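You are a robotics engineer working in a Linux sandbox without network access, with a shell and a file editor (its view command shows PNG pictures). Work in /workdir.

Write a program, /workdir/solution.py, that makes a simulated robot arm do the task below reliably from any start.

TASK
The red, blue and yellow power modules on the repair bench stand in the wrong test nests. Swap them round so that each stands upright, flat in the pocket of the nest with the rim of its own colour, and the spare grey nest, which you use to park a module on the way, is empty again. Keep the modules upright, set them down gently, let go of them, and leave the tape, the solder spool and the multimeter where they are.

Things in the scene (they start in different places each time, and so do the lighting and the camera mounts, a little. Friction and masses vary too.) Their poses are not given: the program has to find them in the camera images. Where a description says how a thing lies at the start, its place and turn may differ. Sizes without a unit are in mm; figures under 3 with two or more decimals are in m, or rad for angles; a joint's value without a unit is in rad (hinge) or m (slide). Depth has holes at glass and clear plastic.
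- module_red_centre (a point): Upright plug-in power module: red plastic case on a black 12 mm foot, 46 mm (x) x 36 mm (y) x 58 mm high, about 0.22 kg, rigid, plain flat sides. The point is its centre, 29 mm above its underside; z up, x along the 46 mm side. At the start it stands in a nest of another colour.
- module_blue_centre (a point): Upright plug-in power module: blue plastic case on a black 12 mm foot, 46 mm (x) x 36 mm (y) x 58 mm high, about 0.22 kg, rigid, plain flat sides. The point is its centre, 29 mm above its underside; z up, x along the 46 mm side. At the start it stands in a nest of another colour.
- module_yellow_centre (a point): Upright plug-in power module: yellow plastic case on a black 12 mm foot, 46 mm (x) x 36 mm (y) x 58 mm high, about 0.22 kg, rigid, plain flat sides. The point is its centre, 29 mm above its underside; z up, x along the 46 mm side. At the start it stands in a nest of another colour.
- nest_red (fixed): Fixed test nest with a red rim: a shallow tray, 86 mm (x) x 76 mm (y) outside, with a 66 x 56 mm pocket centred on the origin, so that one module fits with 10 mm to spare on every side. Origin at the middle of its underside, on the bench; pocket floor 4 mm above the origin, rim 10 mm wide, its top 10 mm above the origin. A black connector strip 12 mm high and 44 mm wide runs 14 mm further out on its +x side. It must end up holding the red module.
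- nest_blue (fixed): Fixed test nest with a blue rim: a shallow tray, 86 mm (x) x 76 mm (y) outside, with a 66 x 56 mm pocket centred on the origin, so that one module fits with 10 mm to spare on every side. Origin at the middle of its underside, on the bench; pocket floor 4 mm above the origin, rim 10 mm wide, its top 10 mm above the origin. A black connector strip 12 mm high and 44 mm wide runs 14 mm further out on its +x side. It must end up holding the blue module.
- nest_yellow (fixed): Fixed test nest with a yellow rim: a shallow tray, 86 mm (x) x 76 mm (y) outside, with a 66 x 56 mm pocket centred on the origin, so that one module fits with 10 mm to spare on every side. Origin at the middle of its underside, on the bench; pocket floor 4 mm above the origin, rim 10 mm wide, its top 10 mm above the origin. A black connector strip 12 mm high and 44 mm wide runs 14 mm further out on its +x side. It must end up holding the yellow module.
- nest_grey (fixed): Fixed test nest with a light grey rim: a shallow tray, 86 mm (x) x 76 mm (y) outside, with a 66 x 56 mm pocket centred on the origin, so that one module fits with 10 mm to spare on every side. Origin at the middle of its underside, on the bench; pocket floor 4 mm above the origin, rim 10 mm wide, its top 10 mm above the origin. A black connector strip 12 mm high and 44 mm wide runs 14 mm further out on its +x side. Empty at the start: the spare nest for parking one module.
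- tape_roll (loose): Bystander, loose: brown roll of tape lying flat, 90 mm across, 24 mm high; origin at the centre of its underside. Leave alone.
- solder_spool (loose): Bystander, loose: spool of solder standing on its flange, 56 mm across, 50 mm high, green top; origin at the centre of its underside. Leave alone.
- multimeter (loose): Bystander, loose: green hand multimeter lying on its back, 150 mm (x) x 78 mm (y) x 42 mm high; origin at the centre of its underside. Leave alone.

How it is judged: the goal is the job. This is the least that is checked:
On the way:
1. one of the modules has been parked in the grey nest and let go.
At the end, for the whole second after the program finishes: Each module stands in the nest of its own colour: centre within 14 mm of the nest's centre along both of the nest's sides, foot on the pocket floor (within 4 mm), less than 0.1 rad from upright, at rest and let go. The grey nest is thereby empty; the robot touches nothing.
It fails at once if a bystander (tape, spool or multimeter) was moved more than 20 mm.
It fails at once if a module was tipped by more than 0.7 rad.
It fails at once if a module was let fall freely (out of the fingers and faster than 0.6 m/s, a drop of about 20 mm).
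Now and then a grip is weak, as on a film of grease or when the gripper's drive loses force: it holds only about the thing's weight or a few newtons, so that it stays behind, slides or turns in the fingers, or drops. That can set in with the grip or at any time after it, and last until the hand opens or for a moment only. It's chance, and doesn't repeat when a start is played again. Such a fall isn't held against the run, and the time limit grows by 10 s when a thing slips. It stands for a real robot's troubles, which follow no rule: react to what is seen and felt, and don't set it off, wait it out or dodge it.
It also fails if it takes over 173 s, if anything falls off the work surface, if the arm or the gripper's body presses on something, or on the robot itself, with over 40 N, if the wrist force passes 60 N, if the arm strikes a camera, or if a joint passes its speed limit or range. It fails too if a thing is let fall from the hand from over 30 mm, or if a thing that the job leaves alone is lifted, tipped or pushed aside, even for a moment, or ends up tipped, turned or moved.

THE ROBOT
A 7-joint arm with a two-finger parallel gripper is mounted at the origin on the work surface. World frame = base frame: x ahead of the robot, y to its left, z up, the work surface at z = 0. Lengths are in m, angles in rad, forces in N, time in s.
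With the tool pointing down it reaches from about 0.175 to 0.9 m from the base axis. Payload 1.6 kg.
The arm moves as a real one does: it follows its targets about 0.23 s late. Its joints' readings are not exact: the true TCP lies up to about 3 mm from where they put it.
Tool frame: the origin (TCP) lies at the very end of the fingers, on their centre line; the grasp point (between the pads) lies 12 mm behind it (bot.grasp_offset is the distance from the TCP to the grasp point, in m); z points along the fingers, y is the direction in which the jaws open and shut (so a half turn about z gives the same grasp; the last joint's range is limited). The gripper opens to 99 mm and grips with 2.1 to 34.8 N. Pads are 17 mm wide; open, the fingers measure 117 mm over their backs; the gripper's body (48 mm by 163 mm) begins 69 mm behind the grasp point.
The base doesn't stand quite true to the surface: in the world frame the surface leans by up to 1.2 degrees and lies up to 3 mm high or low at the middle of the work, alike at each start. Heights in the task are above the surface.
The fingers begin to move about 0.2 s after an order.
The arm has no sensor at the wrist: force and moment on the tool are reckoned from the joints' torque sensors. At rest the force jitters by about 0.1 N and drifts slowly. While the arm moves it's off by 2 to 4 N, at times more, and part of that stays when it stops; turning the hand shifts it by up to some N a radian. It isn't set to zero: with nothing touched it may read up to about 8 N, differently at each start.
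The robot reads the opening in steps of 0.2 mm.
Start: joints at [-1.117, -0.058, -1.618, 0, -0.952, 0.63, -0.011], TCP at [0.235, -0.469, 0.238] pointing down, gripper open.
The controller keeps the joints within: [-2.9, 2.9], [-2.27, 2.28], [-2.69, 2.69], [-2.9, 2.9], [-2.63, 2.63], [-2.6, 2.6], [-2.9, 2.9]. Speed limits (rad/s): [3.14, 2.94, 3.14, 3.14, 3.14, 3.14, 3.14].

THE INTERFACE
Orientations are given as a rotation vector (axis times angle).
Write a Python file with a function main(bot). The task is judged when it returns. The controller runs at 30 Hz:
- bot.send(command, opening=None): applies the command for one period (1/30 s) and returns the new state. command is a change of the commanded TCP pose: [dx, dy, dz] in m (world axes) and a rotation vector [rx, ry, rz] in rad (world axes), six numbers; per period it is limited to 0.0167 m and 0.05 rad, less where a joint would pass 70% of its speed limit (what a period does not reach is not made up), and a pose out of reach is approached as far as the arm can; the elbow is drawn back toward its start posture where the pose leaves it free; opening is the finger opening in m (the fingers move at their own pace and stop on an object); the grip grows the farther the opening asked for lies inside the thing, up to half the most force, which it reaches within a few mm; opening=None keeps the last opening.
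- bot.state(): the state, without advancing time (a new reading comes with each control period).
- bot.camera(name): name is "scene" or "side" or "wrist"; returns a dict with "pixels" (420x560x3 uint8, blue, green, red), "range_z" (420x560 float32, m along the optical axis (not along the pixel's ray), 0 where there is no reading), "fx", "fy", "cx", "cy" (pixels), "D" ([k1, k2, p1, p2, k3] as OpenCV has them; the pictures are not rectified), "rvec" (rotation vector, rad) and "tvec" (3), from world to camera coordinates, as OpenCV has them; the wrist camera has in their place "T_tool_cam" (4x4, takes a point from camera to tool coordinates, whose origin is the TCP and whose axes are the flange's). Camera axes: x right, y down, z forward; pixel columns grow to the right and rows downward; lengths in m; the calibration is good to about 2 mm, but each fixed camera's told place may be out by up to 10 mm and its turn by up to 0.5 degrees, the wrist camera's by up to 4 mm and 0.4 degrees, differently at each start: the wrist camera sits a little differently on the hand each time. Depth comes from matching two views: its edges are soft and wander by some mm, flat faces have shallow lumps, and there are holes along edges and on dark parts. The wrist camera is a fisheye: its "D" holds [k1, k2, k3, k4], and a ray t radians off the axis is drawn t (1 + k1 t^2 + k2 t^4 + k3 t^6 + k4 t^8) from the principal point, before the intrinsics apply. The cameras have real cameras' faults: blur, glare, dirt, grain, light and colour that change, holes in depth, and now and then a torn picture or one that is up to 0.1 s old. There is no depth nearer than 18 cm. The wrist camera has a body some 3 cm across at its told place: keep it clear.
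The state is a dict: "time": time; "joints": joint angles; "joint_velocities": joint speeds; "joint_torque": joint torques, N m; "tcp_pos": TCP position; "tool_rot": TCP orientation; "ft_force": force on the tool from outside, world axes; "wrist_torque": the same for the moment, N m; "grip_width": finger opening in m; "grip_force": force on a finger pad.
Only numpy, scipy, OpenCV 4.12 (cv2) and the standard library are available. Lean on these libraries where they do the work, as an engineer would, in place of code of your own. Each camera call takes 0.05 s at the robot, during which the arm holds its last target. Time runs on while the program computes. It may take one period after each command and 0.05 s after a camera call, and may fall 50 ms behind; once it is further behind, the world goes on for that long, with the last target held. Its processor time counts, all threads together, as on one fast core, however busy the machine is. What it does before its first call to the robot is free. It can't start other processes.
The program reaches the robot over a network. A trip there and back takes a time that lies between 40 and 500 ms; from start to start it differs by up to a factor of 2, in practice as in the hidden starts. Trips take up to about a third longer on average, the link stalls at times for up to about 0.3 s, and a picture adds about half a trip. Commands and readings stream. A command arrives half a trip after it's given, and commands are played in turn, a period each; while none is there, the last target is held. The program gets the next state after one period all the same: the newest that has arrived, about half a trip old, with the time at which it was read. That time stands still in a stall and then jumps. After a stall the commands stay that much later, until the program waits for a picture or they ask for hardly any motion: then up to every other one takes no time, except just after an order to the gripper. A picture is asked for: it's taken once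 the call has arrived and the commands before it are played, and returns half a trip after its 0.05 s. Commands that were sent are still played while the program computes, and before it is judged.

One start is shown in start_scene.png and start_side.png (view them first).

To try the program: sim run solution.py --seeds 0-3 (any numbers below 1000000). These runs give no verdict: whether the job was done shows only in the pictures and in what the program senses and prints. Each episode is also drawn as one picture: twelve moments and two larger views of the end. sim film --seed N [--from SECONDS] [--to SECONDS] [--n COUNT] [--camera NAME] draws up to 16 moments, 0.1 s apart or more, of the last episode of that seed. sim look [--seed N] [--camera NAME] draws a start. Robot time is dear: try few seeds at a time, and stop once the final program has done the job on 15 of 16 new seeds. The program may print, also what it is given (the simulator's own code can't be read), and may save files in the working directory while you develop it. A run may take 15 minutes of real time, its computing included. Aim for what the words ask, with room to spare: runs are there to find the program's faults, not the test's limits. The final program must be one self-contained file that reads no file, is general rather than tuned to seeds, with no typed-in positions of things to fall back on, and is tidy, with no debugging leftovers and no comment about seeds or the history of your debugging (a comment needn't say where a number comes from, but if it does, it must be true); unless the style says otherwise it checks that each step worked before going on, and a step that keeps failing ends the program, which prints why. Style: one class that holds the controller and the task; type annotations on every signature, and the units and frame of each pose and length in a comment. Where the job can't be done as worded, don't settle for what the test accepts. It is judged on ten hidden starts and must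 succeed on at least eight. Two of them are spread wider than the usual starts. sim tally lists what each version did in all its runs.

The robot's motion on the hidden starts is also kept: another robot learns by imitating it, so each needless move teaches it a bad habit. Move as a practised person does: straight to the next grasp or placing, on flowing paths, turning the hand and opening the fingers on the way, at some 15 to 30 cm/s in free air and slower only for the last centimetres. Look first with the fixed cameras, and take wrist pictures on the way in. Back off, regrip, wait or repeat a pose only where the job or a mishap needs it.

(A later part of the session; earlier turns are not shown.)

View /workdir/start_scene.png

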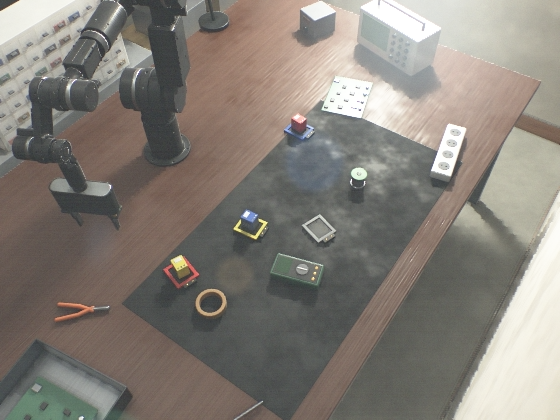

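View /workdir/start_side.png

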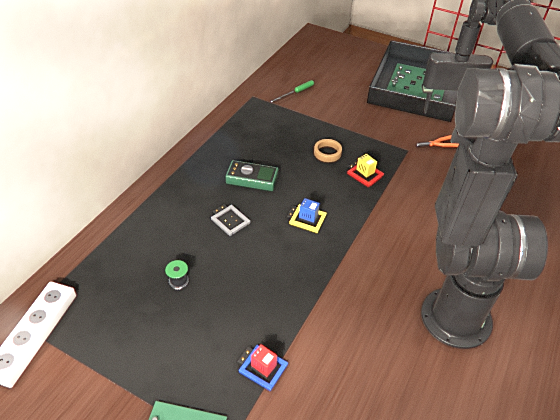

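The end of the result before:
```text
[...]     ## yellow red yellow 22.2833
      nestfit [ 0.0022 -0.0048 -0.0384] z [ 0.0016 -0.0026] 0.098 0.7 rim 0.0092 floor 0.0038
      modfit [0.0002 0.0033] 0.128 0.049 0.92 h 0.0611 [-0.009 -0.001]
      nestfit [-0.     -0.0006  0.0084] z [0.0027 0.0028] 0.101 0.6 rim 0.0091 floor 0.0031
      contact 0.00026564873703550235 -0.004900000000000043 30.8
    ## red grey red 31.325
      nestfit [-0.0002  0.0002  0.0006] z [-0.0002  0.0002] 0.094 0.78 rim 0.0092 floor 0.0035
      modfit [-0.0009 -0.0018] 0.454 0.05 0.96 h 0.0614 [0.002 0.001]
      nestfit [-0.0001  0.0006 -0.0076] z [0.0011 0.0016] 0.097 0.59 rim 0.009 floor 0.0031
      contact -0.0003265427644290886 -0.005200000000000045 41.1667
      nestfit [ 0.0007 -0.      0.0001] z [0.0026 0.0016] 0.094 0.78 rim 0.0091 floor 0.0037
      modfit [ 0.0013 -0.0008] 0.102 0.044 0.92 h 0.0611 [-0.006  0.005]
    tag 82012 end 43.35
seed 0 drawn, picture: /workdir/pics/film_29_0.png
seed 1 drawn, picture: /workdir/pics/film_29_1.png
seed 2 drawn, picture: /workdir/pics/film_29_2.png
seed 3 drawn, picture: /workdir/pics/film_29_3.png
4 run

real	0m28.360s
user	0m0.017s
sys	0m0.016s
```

```bash
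cd /workdir; cat > lg.py <<'E'
import pickle,sys,numpy as np
l,p=pickle.load(open(f'data/r{sys.argv[1]}.pkl','rb'))
for c,o,s in l:
    if float(sys.argv[2])<s['time']<float(sys.argv[3]): print(f"{s['time']:.3f} cz {c[2]*1e3:.1f} p {np.round(s['tcp_pos']*1e3,1)} f {np.round(s['ft_force'],1)} o {o} w {s['grip_width']*1e3:.1f} g {s['grip_force']:.1f}")
E
python3 lg.py 82012 14.6 17.8;echo; python3 lg.py 82012 20.3 22.6
cat > v3.py <<'E'
import pickle,cv2,numpy as np
rows=[]
for t in(6980,85034,47766,82012):
    l,p=pickle.load(open(f'data/r{t}.pkl','rb'));row=[]
    for i in(2,3):
        c=p[i][1];d=cv2.applyColorMap(np.clip((c['range_z']-.17)*1700,0,255).astype(np.uint8),cv2.COLORMAP_TURBO);d[c['range_z']==0]=0
        im=c['pixels'].copy()
        for k in(im,d): row.append(cv2.resize(k[160:310,220:380],None,fx=3,fy=3,interpolation=cv2.INTER_NEAREST))
    rows.append(np.hstack(row))
cv2.imwrite('a.png',np.vstack(rows))
E
python3 v3.py
```

View /workdir/a.png

View /workdir/pics/film_29_1.png

```text
14.633 cz 126.7 p [506.6 113.3 129.7] f [-2.8 -0.2 -1. ] o 0.072 w 72.1 g 0.0
14.667 cz 126.7 p [508.5 122.1 129.8] f [-0.1  1.3 -0.3] o 0.072 w 72.1 g 0.0
14.692 cz 126.7 p [509.9 128.7 129.8] f [-1.3  0.8 -0.5] o 0.072 w 72.1 g 0.0
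14.725 cz 126.7 p [511.8 137.5 129.8] f [-1.4  0.3  0.4] o 0.072 w 72.1 g 0.0
14.767 cz 126.7 p [514.1 148.6 129.9] f [-0.9 -0.8 -1.2] o 0.072 w 72.1 g 0.0
14.800 cz 126.7 p [516.  157.3 129.8] f [-0.6 -0.1 -0.1] o 0.072 w 72.1 g 0.0
14.833 cz 126.7 p [517.8 166.1 129.9] f [-1.4 -0.7  0.4] o 0.072 w 72.1 g 0.0
14.867 cz 126.7 p [519.7 174.9 129.9] f [-1.3 -0.1 -0.4] o 0.072 w 72.1 g 0.0
14.900 cz 126.7 p [521.6 183.7 129.9] f [-2.  -0.8 -1. ] o 0.072 w 72.1 g 0.0
14.933 cz 126.7 p [523.4 192.6 129.9] f [-1.  -0.1 -0. ] o 0.072 w 72.1 g 0.0
14.967 cz 126.7 p [525.3 201.3 130. ] f [-2.4  0.1 -0.5] o 0.072 w 72.1 g 0.0
15.000 cz 126.7 p [527.2 209.9 130. ] f [-0.8 -0.9 -0.4] o 0.072 w 72.1 g 0.0
15.033 cz 126.7 p [529.  218.3 129.9] f [-1.3 -1.  -0.3] o 0.072 w 72.1 g 0.0
15.067 cz 126.7 p [530.6 226.1 129.8] f [-0.2 -0.5  0.1] o 0.072 w 72.1 g 0.0
15.092 cz 126.7 p [531.7 231.6 129.7] f [-0.6  0.4 -0.7] o 0.072 w 72.1 g 0.0
15.133 cz 126.7 p [533.3 239.5 129.4] f [-1.6  0.5  0.5] o 0.072 w 72.1 g 0.0
15.158 cz 126.7 p [534.  243.5 129.1] f [0.2 1.1 0.2] o 0.072 w 72.1 g 0.0
15.200 cz 126.7 p [534.9 248.8 128.8] f [-1.1 -0.1  1.7] o 0.072 w 72.1 g 0.0
15.225 cz 126.7 p [535.3 251.3 128.5] f [-0.3  0.5  0.9] o 0.072 w 72.1 g 0.0
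15.258 cz 126.7 p [535.6 253.7 128.2] f [-0.5  1.7  0.1] o 0.072 w 72.1 g 0.0
15.300 cz 126.7 p [535.8 255.9 128. ] f [-0.8  0.3 -0.4] o 0.072 w 72.1 g 0.0
15.867 cz 126.6 p [536.5 261.  127. ] f [ 1.  -0.6  0.4] o 0.072 w 72.1 g 0.0
15.908 cz 125.8 p [536.5 261.1 126.9] f [ 1.1 -0.7  0.7] o 0.072 w 72.1 g 0.0
15.925 cz 123.8 p [536.5 261.1 126.9] f [ 1.  -0.7  1. ] o 0.072 w 72.1 g 0.0
15.975 cz 120.2 p [536.5 261.1 126.8] f [ 1.1 -0.9  1.1] o 0.072 w 72.1 g 0.0
16.000 cz 114.8 p [536.5 261.2 126.9] f [ 1.1 -0.9  1. ] o 0.072 w 72.1 g 0.0
16.025 cz 107.8 p [536.5 261.2 126.8] f [ 0.7 -1.   0.7] o 0.072 w 72.1 g 0.0
16.075 cz 99.6 p [536.5 261.2 126.8] f [ 0.9 -0.8  0.4] o 0.072 w 72.1 g 0.0
16.108 cz 90.9 p [536.5 261.3 126.8] f [ 0.7 -1.   0.7] o 0.072 w 72.1 g 0.0
16.142 cz 82.2 p [536.5 261.3 126.8] f [ 0.3 -1.2  0.9] o 0.072 w 72.1 g 0.0
16.175 cz 74.0 p [536.5 261.3 126.8] f [ 0.8 -1.1  0.8] o 0.072 w 72.1 g 0.0
16.208 cz 66.4 p [536.5 261.3 126.8] f [ 0.6 -1.1  0.9] o 0.072 w 72.1 g 0.0
16.242 cz 59.7 p [536.5 261.3 126.8] f [ 0.7 -0.9  1. ] o 0.072 w 72.1 g 0.0
16.275 cz 53.9 p [536.5 261.4 126.7] f [ 0.4 -1.   1.2] o 0.072 w 72.1 g 0.0
16.308 cz 49.1 p [536.7 261.4 126.6] f [ 0.5 -1.1  1.2] o 0.072 w 72.1 g 0.0
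16.325 cz 45.1 p [536.8 261.5 126.4] f [ 0.3 -0.8  0.8] o 0.072 w 72.1 g 0.0
16.375 cz 41.9 p [537.6 261.9 124.8] f [-0.6 -1.   1.2] o 0.072 w 72.1 g 0.0
16.408 cz 39.3 p [538.1 262.2 122.6] f [-1.6 -0.5  1.9] o 0.072 w 72.1 g 0.0
16.433 cz 37.3 p [538.3 262.3 120.1] f [-0.7  0.5  1.6] o 0.072 w 72.1 g 0.0
16.467 cz 35.8 p [538.6 262.3 115.8] f [-0.7  0.3  0.8] o 0.072 w 72.1 g 0.0
16.508 cz 34.8 p [538.5 262.  108.9] f [-1.   0.3  2.5] o 0.072 w 72.1 g 0.0
16.542 cz 34.3 p [538.3 261.6 102.3] f [-1.2  0.6  0.3] o 0.072 w 72.1 g 0.0
16.575 cz 34.0 p [538.1 261.2  95.2] f [-0.2  1.1  0.7] o 0.072 w 72.1 g 0.0
16.592 cz 33.9 p [538.  261.   91.4] f [-1.   0.9  0. ] o 0.072 w 72.1 g 0.0
16.625 cz 33.9 p [537.6 260.6  84. ] f [-1.4 -0.1  0.4] o 0.072 w 72.1 g 0.0
16.675 cz 33.9 p [537.1 259.9  73. ] f [-1.2  0.5 -0.3] o 0.02 w 72.1 g 0.0
16.708 cz 33.9 p [536.9 259.5  66.3] f [ 0.2 -0.4  0.3] o 0.02 w 72.1 g 0.0
16.733 cz 33.9 p [536.7 259.3  61.7] f [-1.8  0.5 -0.4] o 0.02 w 72.1 g 0.0
16.775 cz 33.9 p [536.5 259.1  55. ] f [-0.8 -0.6  0.2] o 0.02 w 72.1 g 0.0
16.808 cz 33.9 p [536.6 259.   50.5] f [-1.1 -0.4 -1. ] o 0.02 w 72.1 g 0.0
16.842 cz 33.9 p [536.6 259.   46.8] f [-0.2  0.9  0.3] o 0.02 w 72.1 g 0.0
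16.867 cz 33.9 p [536.8 258.9  44.5] f [-1.6  0.4  0.6] o 0.02 w 72.1 g 0.0
16.900 cz 33.9 p [537.  259.1  42. ] f [-0.7  1.2  1.4] o 0.02 w 72.1 g 0.0
16.942 cz 33.9 p [537.3 259.2  39.7] f [-1.3  1.2  0.6] o 0.02 w 72.1 g 0.0
16.967 cz 33.9 p [537.5 259.2  38.7] f [-1.   1.5  0.9] o 0.02 w 72.1 g 0.0
17.000 cz 33.9 p [537.7 259.3  37.7] f [-0.3  0.7  0.7] o 0.02 w 72.1 g 0.0
17.033 cz 33.9 p [538.  259.4  37. ] f [-0.3  0.8  0.8] o 0.02 w 72.1 g 0.0
17.058 cz 33.9 p [538.1 259.5  36.6] f [0.  0.8 0.9] o 0.02 w 72.1 g 0.0
17.108 cz 33.9 p [538.4 259.6  36.2] f [0.3 0.4 1.6] o 0.02 w 72.1 g 0.0
17.133 cz 33.9 p [538.5 259.6  36. ] f [0.1 0.9 1.4] o 0.02 w 71.6 g 0.0
17.175 cz 33.9 p [538.6 259.7  35.8] f [0.4 1.1 1.1] o 0.02 w 66.2 g 0.0
17.208 cz 33.9 p [538.6 259.7  35.7] f [0.3 1.  1.3] o 0.02 w 59.3 g 0.0
17.242 cz 33.9 p [538.7 259.7  35.5] f [0.3 1.1 1.4] o 0.02 w 51.3 g 0.0
17.267 cz 33.9 p [538.7 259.7  35.4] f [0.4 1.  1.1] o 0.02 w 45.0 g 0.0
17.308 cz 33.9 p [538.6 259.7  35.2] f [-1.6  4.3  5.3] o 0.02 w 35.9 g 17.4
17.342 cz 33.9 p [538.6 259.6  35.2] f [-1.4  1.2  8. ] o 0.02 w 35.9 g 17.3
17.367 cz 34.1 p [538.6 259.6  35.2] f [-1.6  1.1  7.9] o 0.02 w 35.9 g 17.3
17.400 cz 34.6 p [538.6 259.6  35.2] f [-1.8  1.2  7.5] o 0.02 w 35.9 g 17.3
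17.433 cz 35.5 p [538.6 259.6  35.2] f [-1.6  1.1  7.9] o 0.02 w 35.9 g 17.3
17.475 cz 36.9 p [538.6 259.6  35.2] f [-1.5  1.1  7.8] o 0.02 w 35.9 g 17.3
17.508 cz 39.0 p [538.5 259.6  35.2] f [-1.5  1.   7.8] o 0.02 w 35.9 g 17.3
17.533 cz 41.8 p [538.6 259.6  35.1] f [-1.5  1.1  7.8] o 0.02 w 35.9 g 17.3
17.575 cz 45.4 p [538.6 259.6  35.2] f [-1.6  1.2  7.7] o 0.02 w 35.9 g 17.3
17.608 cz 49.8 p [538.6 259.6  35.2] f [-1.5  1.   7.8] o 0.02 w 35.9 g 17.3
17.633 cz 55.1 p [538.6 259.7  35.2] f [-1.3  0.9  7.8] o 0.02 w 35.9 g 17.3
17.675 cz 61.3 p [538.6 259.6  35.2] f [-1.5  1.   7.8] o 0.02 w 35.9 g 17.3
17.700 cz 68.4 p [538.6 259.6  35.2] f [-1.4  1.2  7.6] o 0.02 w 35.9 g 17.3
17.742 cz 75.9 p [538.6 259.6  35.2] f [-1.7  1.5  7.7] o 0.02 w 35.9 g 17.3
17.775 cz 83.8 p [538.6 259.6  35.2] f [-1.5  1.2  7.8] o 0.02 w 35.9 g 17.3

20.317 cz 97.5 p [651.2 -30.8 133.5] f [-1.1  1.4 -2.2] o 0.02 w 35.9 g 17.3
20.342 cz 88.9 p [651.2 -30.8 133.4] f [-1.3  1.4 -2. ] o 0.02 w 35.9 g 17.3
20.383 cz 80.7 p [651.2 -30.8 133.4] f [-1.2  1.7 -2.3] o 0.02 w 35.9 g 17.3
20.408 cz 73.2 p [651.2 -30.8 133.4] f [-1.1  1.9 -2.2] o 0.02 w 35.9 g 17.3
20.450 cz 66.6 p [651.2 -30.8 133.4] f [-1.3  1.5 -2.4] o 0.02 w 35.9 g 17.3
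20.475 cz 60.9 p [651.2 -30.9 133.4] f [-1.1  1.6 -2.7] o 0.02 w 35.9 g 17.3
20.508 cz 56.2 p [651.3 -30.9 133.3] f [-1.3  1.7 -2. ] o 0.02 w 35.9 g 17.3
20.550 cz 52.3 p [651.6 -30.9 132.9] f [-0.7  1.2 -1.4] o 0.02 w 35.9 g 17.3
20.583 cz 49.2 p [652.2 -30.9 131.9] f [ 0.1  1.3 -1.4] o 0.02 w 35.9 g 17.3
20.608 cz 46.6 p [652.6 -31.  130.5] f [0.4 0.3 0. ] o 0.02 w 35.9 g 17.3
20.633 cz 44.4 p [653.  -31.  128.6] f [-0.3  0.9 -1.6] o 0.02 w 35.9 g 17.3
20.683 cz 42.7 p [653.3 -31.  122.5] f [ 0.2 -0.  -0.2] o 0.02 w 35.9 g 17.3
20.717 cz 41.3 p [653.2 -31.  116.9] f [-0.5  0.6 -0.8] o 0.02 w 35.9 g 17.3
20.750 cz 40.1 p [653.  -31.  110.3] f [ 0.  -0.5 -1.5] o 0.02 w 35.9 g 17.3
20.775 cz 39.2 p [652.6 -31.  104.8] f [-0.1  0.5 -1.6] o 0.02 w 35.9 g 17.3
20.817 cz 38.5 p [651.8 -30.9  95.2] f [-0.1  0.  -2.2] o 0.02 w 35.9 g 17.3
20.842 cz 38.0 p [651.3 -31.   89.4] f [-0.  -0.4 -2. ] o 0.02 w 35.9 g 17.3
20.883 cz 37.6 p [650.6 -30.9  80.1] f [ 1.1 -0.4 -3.6] o 0.02 w 35.9 g 17.3
20.908 cz 37.5 p [650.1 -30.9  74.8] f [ 0.6  0.5 -3.2] o 0.02 w 35.9 g 17.3
20.950 cz 37.4 p [649.7 -30.8  67.1] f [-0.4  0.6 -2.5] o 0.02 w 35.9 g 17.3
20.983 cz 37.4 p [649.5 -30.9  61.8] f [-0.4 -0.1 -3.8] o 0.02 w 35.9 g 17.3
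21.017 cz 37.4 p [649.5 -30.9  57.3] f [-0.2  1.7 -2.5] o 0.02 w 35.9 g 17.3
21.042 cz 37.1 p [649.7 -30.9  54.5] f [-0.6  0.8 -1.9] o 0.02 w 35.9 g 17.3
21.075 cz 36.8 p [649.9 -30.9  51.4] f [-1.3  0.1 -2.4] o 0.02 w 35.9 g 17.3
21.117 cz 36.5 p [650.3 -30.9  48.3] f [-0.8  1.2 -2.8] o 0.02 w 35.9 g 17.3
21.142 cz 36.2 p [650.5 -30.9  46.8] f [-0.4  0.4 -1.6] o 0.02 w 35.9 g 17.3
21.175 cz 35.9 p [650.9 -31.   45.2] f [-0.5 -0.3 -1.8] o 0.02 w 35.9 g 17.3
21.217 cz 35.6 p [651.2 -31.   43.6] f [-0.7  0.3 -1.5] o 0.02 w 35.9 g 17.3
21.250 cz 35.3 p [651.4 -31.   42.5] f [-0.5 -0.6 -1.6] o 0.02 w 35.9 g 17.3
21.283 cz 35.0 p [651.5 -31.   41.7] f [-0.7 -0.3 -1.1] o 0.02 w 35.9 g 17.3
21.317 cz 34.7 p [651.6 -31.   40.9] f [ 0.3  0.5 -1.1] o 0.02 w 35.9 g 17.3
21.350 cz 34.4 p [651.6 -31.   40.3] f [ 0.5 -0.  -1.8] o 0.02 w 35.9 g 17.3
21.383 cz 34.1 p [651.6 -31.   39.8] f [ 0.7 -0.6 -2.2] o 0.02 w 35.9 g 17.3
21.417 cz 33.8 p [651.7 -31.   39.4] f [ 1.1 -0.6 -2.1] o 0.02 w 35.9 g 17.3
21.450 cz 33.5 p [651.7 -31.   39.1] f [ 0.8 -0.3 -1.8] o 0.02 w 35.9 g 17.3
21.475 cz 33.2 p [651.7 -31.   38.8] f [ 0.2 -0.  -1.9] o 0.02 w 35.9 g 17.3
21.517 cz 32.9 p [651.7 -31.   38.4] f [ 1.1  0.2 -1.8] o 0.02 w 35.9 g 17.3
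21.550 cz 32.6 p [651.7 -31.   38.1] f [ 0.3 -0.2 -1.9] o 0.02 w 35.9 g 17.3
21.583 cz 32.3 p [651.6 -31.   37.6] f [ 0.1 -0.1 -2.1] o 0.02 w 35.9 g 17.3
21.608 cz 32.0 p [651.6 -31.   37.3] f [-0.5 -0.4 -2.1] o 0.02 w 35.9 g 17.3
21.650 cz 31.7 p [651.6 -31.   36.8] f [ 0.  -0.1 -2.2] o 0.02 w 35.9 g 17.3
21.683 cz 31.4 p [651.4 -31.   36.4] f [-0.1  0.4 -2. ] o 0.02 w 35.9 g 17.3
21.708 cz 31.1 p [651.5 -31.   36.1] f [ 0.7  0.1 -1.7] o 0.02 w 35.9 g 17.3
21.750 cz 30.8 p [651.5 -31.   35.9] f [-2.  -0.3 10.5] o 0.02 w 35.9 g 17.3
21.775 cz 30.8 p [651.5 -31.1  35.9] f [-1.9 -0.   9.3] o 0.072 w 35.9 g 17.3
21.808 cz 30.8 p [651.5 -31.   35.9] f [-1.9  0.2  8.9] o 0.072 w 35.9 g 17.3
21.850 cz 30.8 p [651.5 -31.   36. ] f [-1.8  0.1  9.6] o 0.072 w 35.9 g 17.3
21.875 cz 30.8 p [651.5 -31.1  35.9] f [-2.2  0.  11. ] o 0.072 w 35.9 g 17.3
21.908 cz 30.8 p [651.5 -31.   35.9] f [-2.8 -0.1 13.3] o 0.072 w 35.9 g 17.3
21.942 cz 30.8 p [651.5 -31.   35.9] f [-3.4 -0.1 14.7] o 0.072 w 35.9 g 17.3
21.975 cz 30.8 p [651.5 -31.1  35.9] f [-3.8 -0.1 15.8] o 0.072 w 35.9 g 17.3
22.017 cz 30.8 p [651.5 -31.   35.9] f [-4.6  0.  17.7] o 0.072 w 35.9 g 17.3
22.050 cz 30.8 p [651.5 -31.1  35.9] f [-5.2 -0.1 19.3] o 0.072 w 35.9 g 17.3
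22.075 cz 30.8 p [651.5 -31.   35.9] f [-5.9 -0.1 20.4] o 0.072 w 35.9 g 17.3
22.117 cz 30.8 p [651.5 -31.1  35.8] f [-6.7 -0.1 22.5] o 0.072 w 35.9 g 17.3
22.142 cz 30.8 p [651.5 -31.   35.8] f [-7.1 -0.1 23.1] o 0.072 w 35.9 g 17.3
22.183 cz 30.8 p [651.5 -31.1  35.9] f [-7.4  0.  24.2] o 0.072 w 35.9 g 17.3
22.200 cz 30.8 p [651.5 -31.   35.9] f [-7.7  0.1 24.4] o 0.072 w 35.9 g 17.3
22.242 cz 30.8 p [651.8 -31.1  35.8] f [-0.9 -0.7  2.9] o 0.072 w 36.3 g 0.1
22.283 cz 30.8 p [653.4 -31.2  34.9] f [1.4 1.8 2. ] o 0.072 w 41.7 g 0.0
22.317 cz 30.9 p [653.4 -31.2  33.8] f [0.1 1.4 0.9] o 0.072 w 48.7 g 0.0
22.342 cz 31.7 p [652.9 -31.1  33.1] f [-0.2  1.2  1.7] o 0.072 w 54.5 g 0.0
22.375 cz 33.7 p [652.4 -31.1  32.2] f [-0.2  0.5  1.5] o 0.072 w 62.7 g 0.0
22.417 cz 37.3 p [651.9 -31.1  31.3] f [-1.   0.9  1. ] o 0.072 w 68.1 g 0.0
22.450 cz 42.7 p [651.7 -31.1  30.9] f [-0.8  1.   0.4] o 0.072 w 70.1 g 0.0
22.483 cz 49.7 p [651.6 -31.1  30.7] f [-1.   0.6  0.6] o 0.072 w 71.0 g 0.0
22.508 cz 57.8 p [651.6 -31.   30.6] f [-0.7  0.6  0.7] o 0.072 w 71.5 g 0.0
22.542 cz 66.3 p [651.6 -31.1  30.6] f [-0.7  0.5  0.8] o 0.072 w 71.8 g 0.0
22.583 cz 74.8 p [651.6 -31.   30.6] f [-0.5  0.4  0.6] o 0.072 w 71.9 g 0.0
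```

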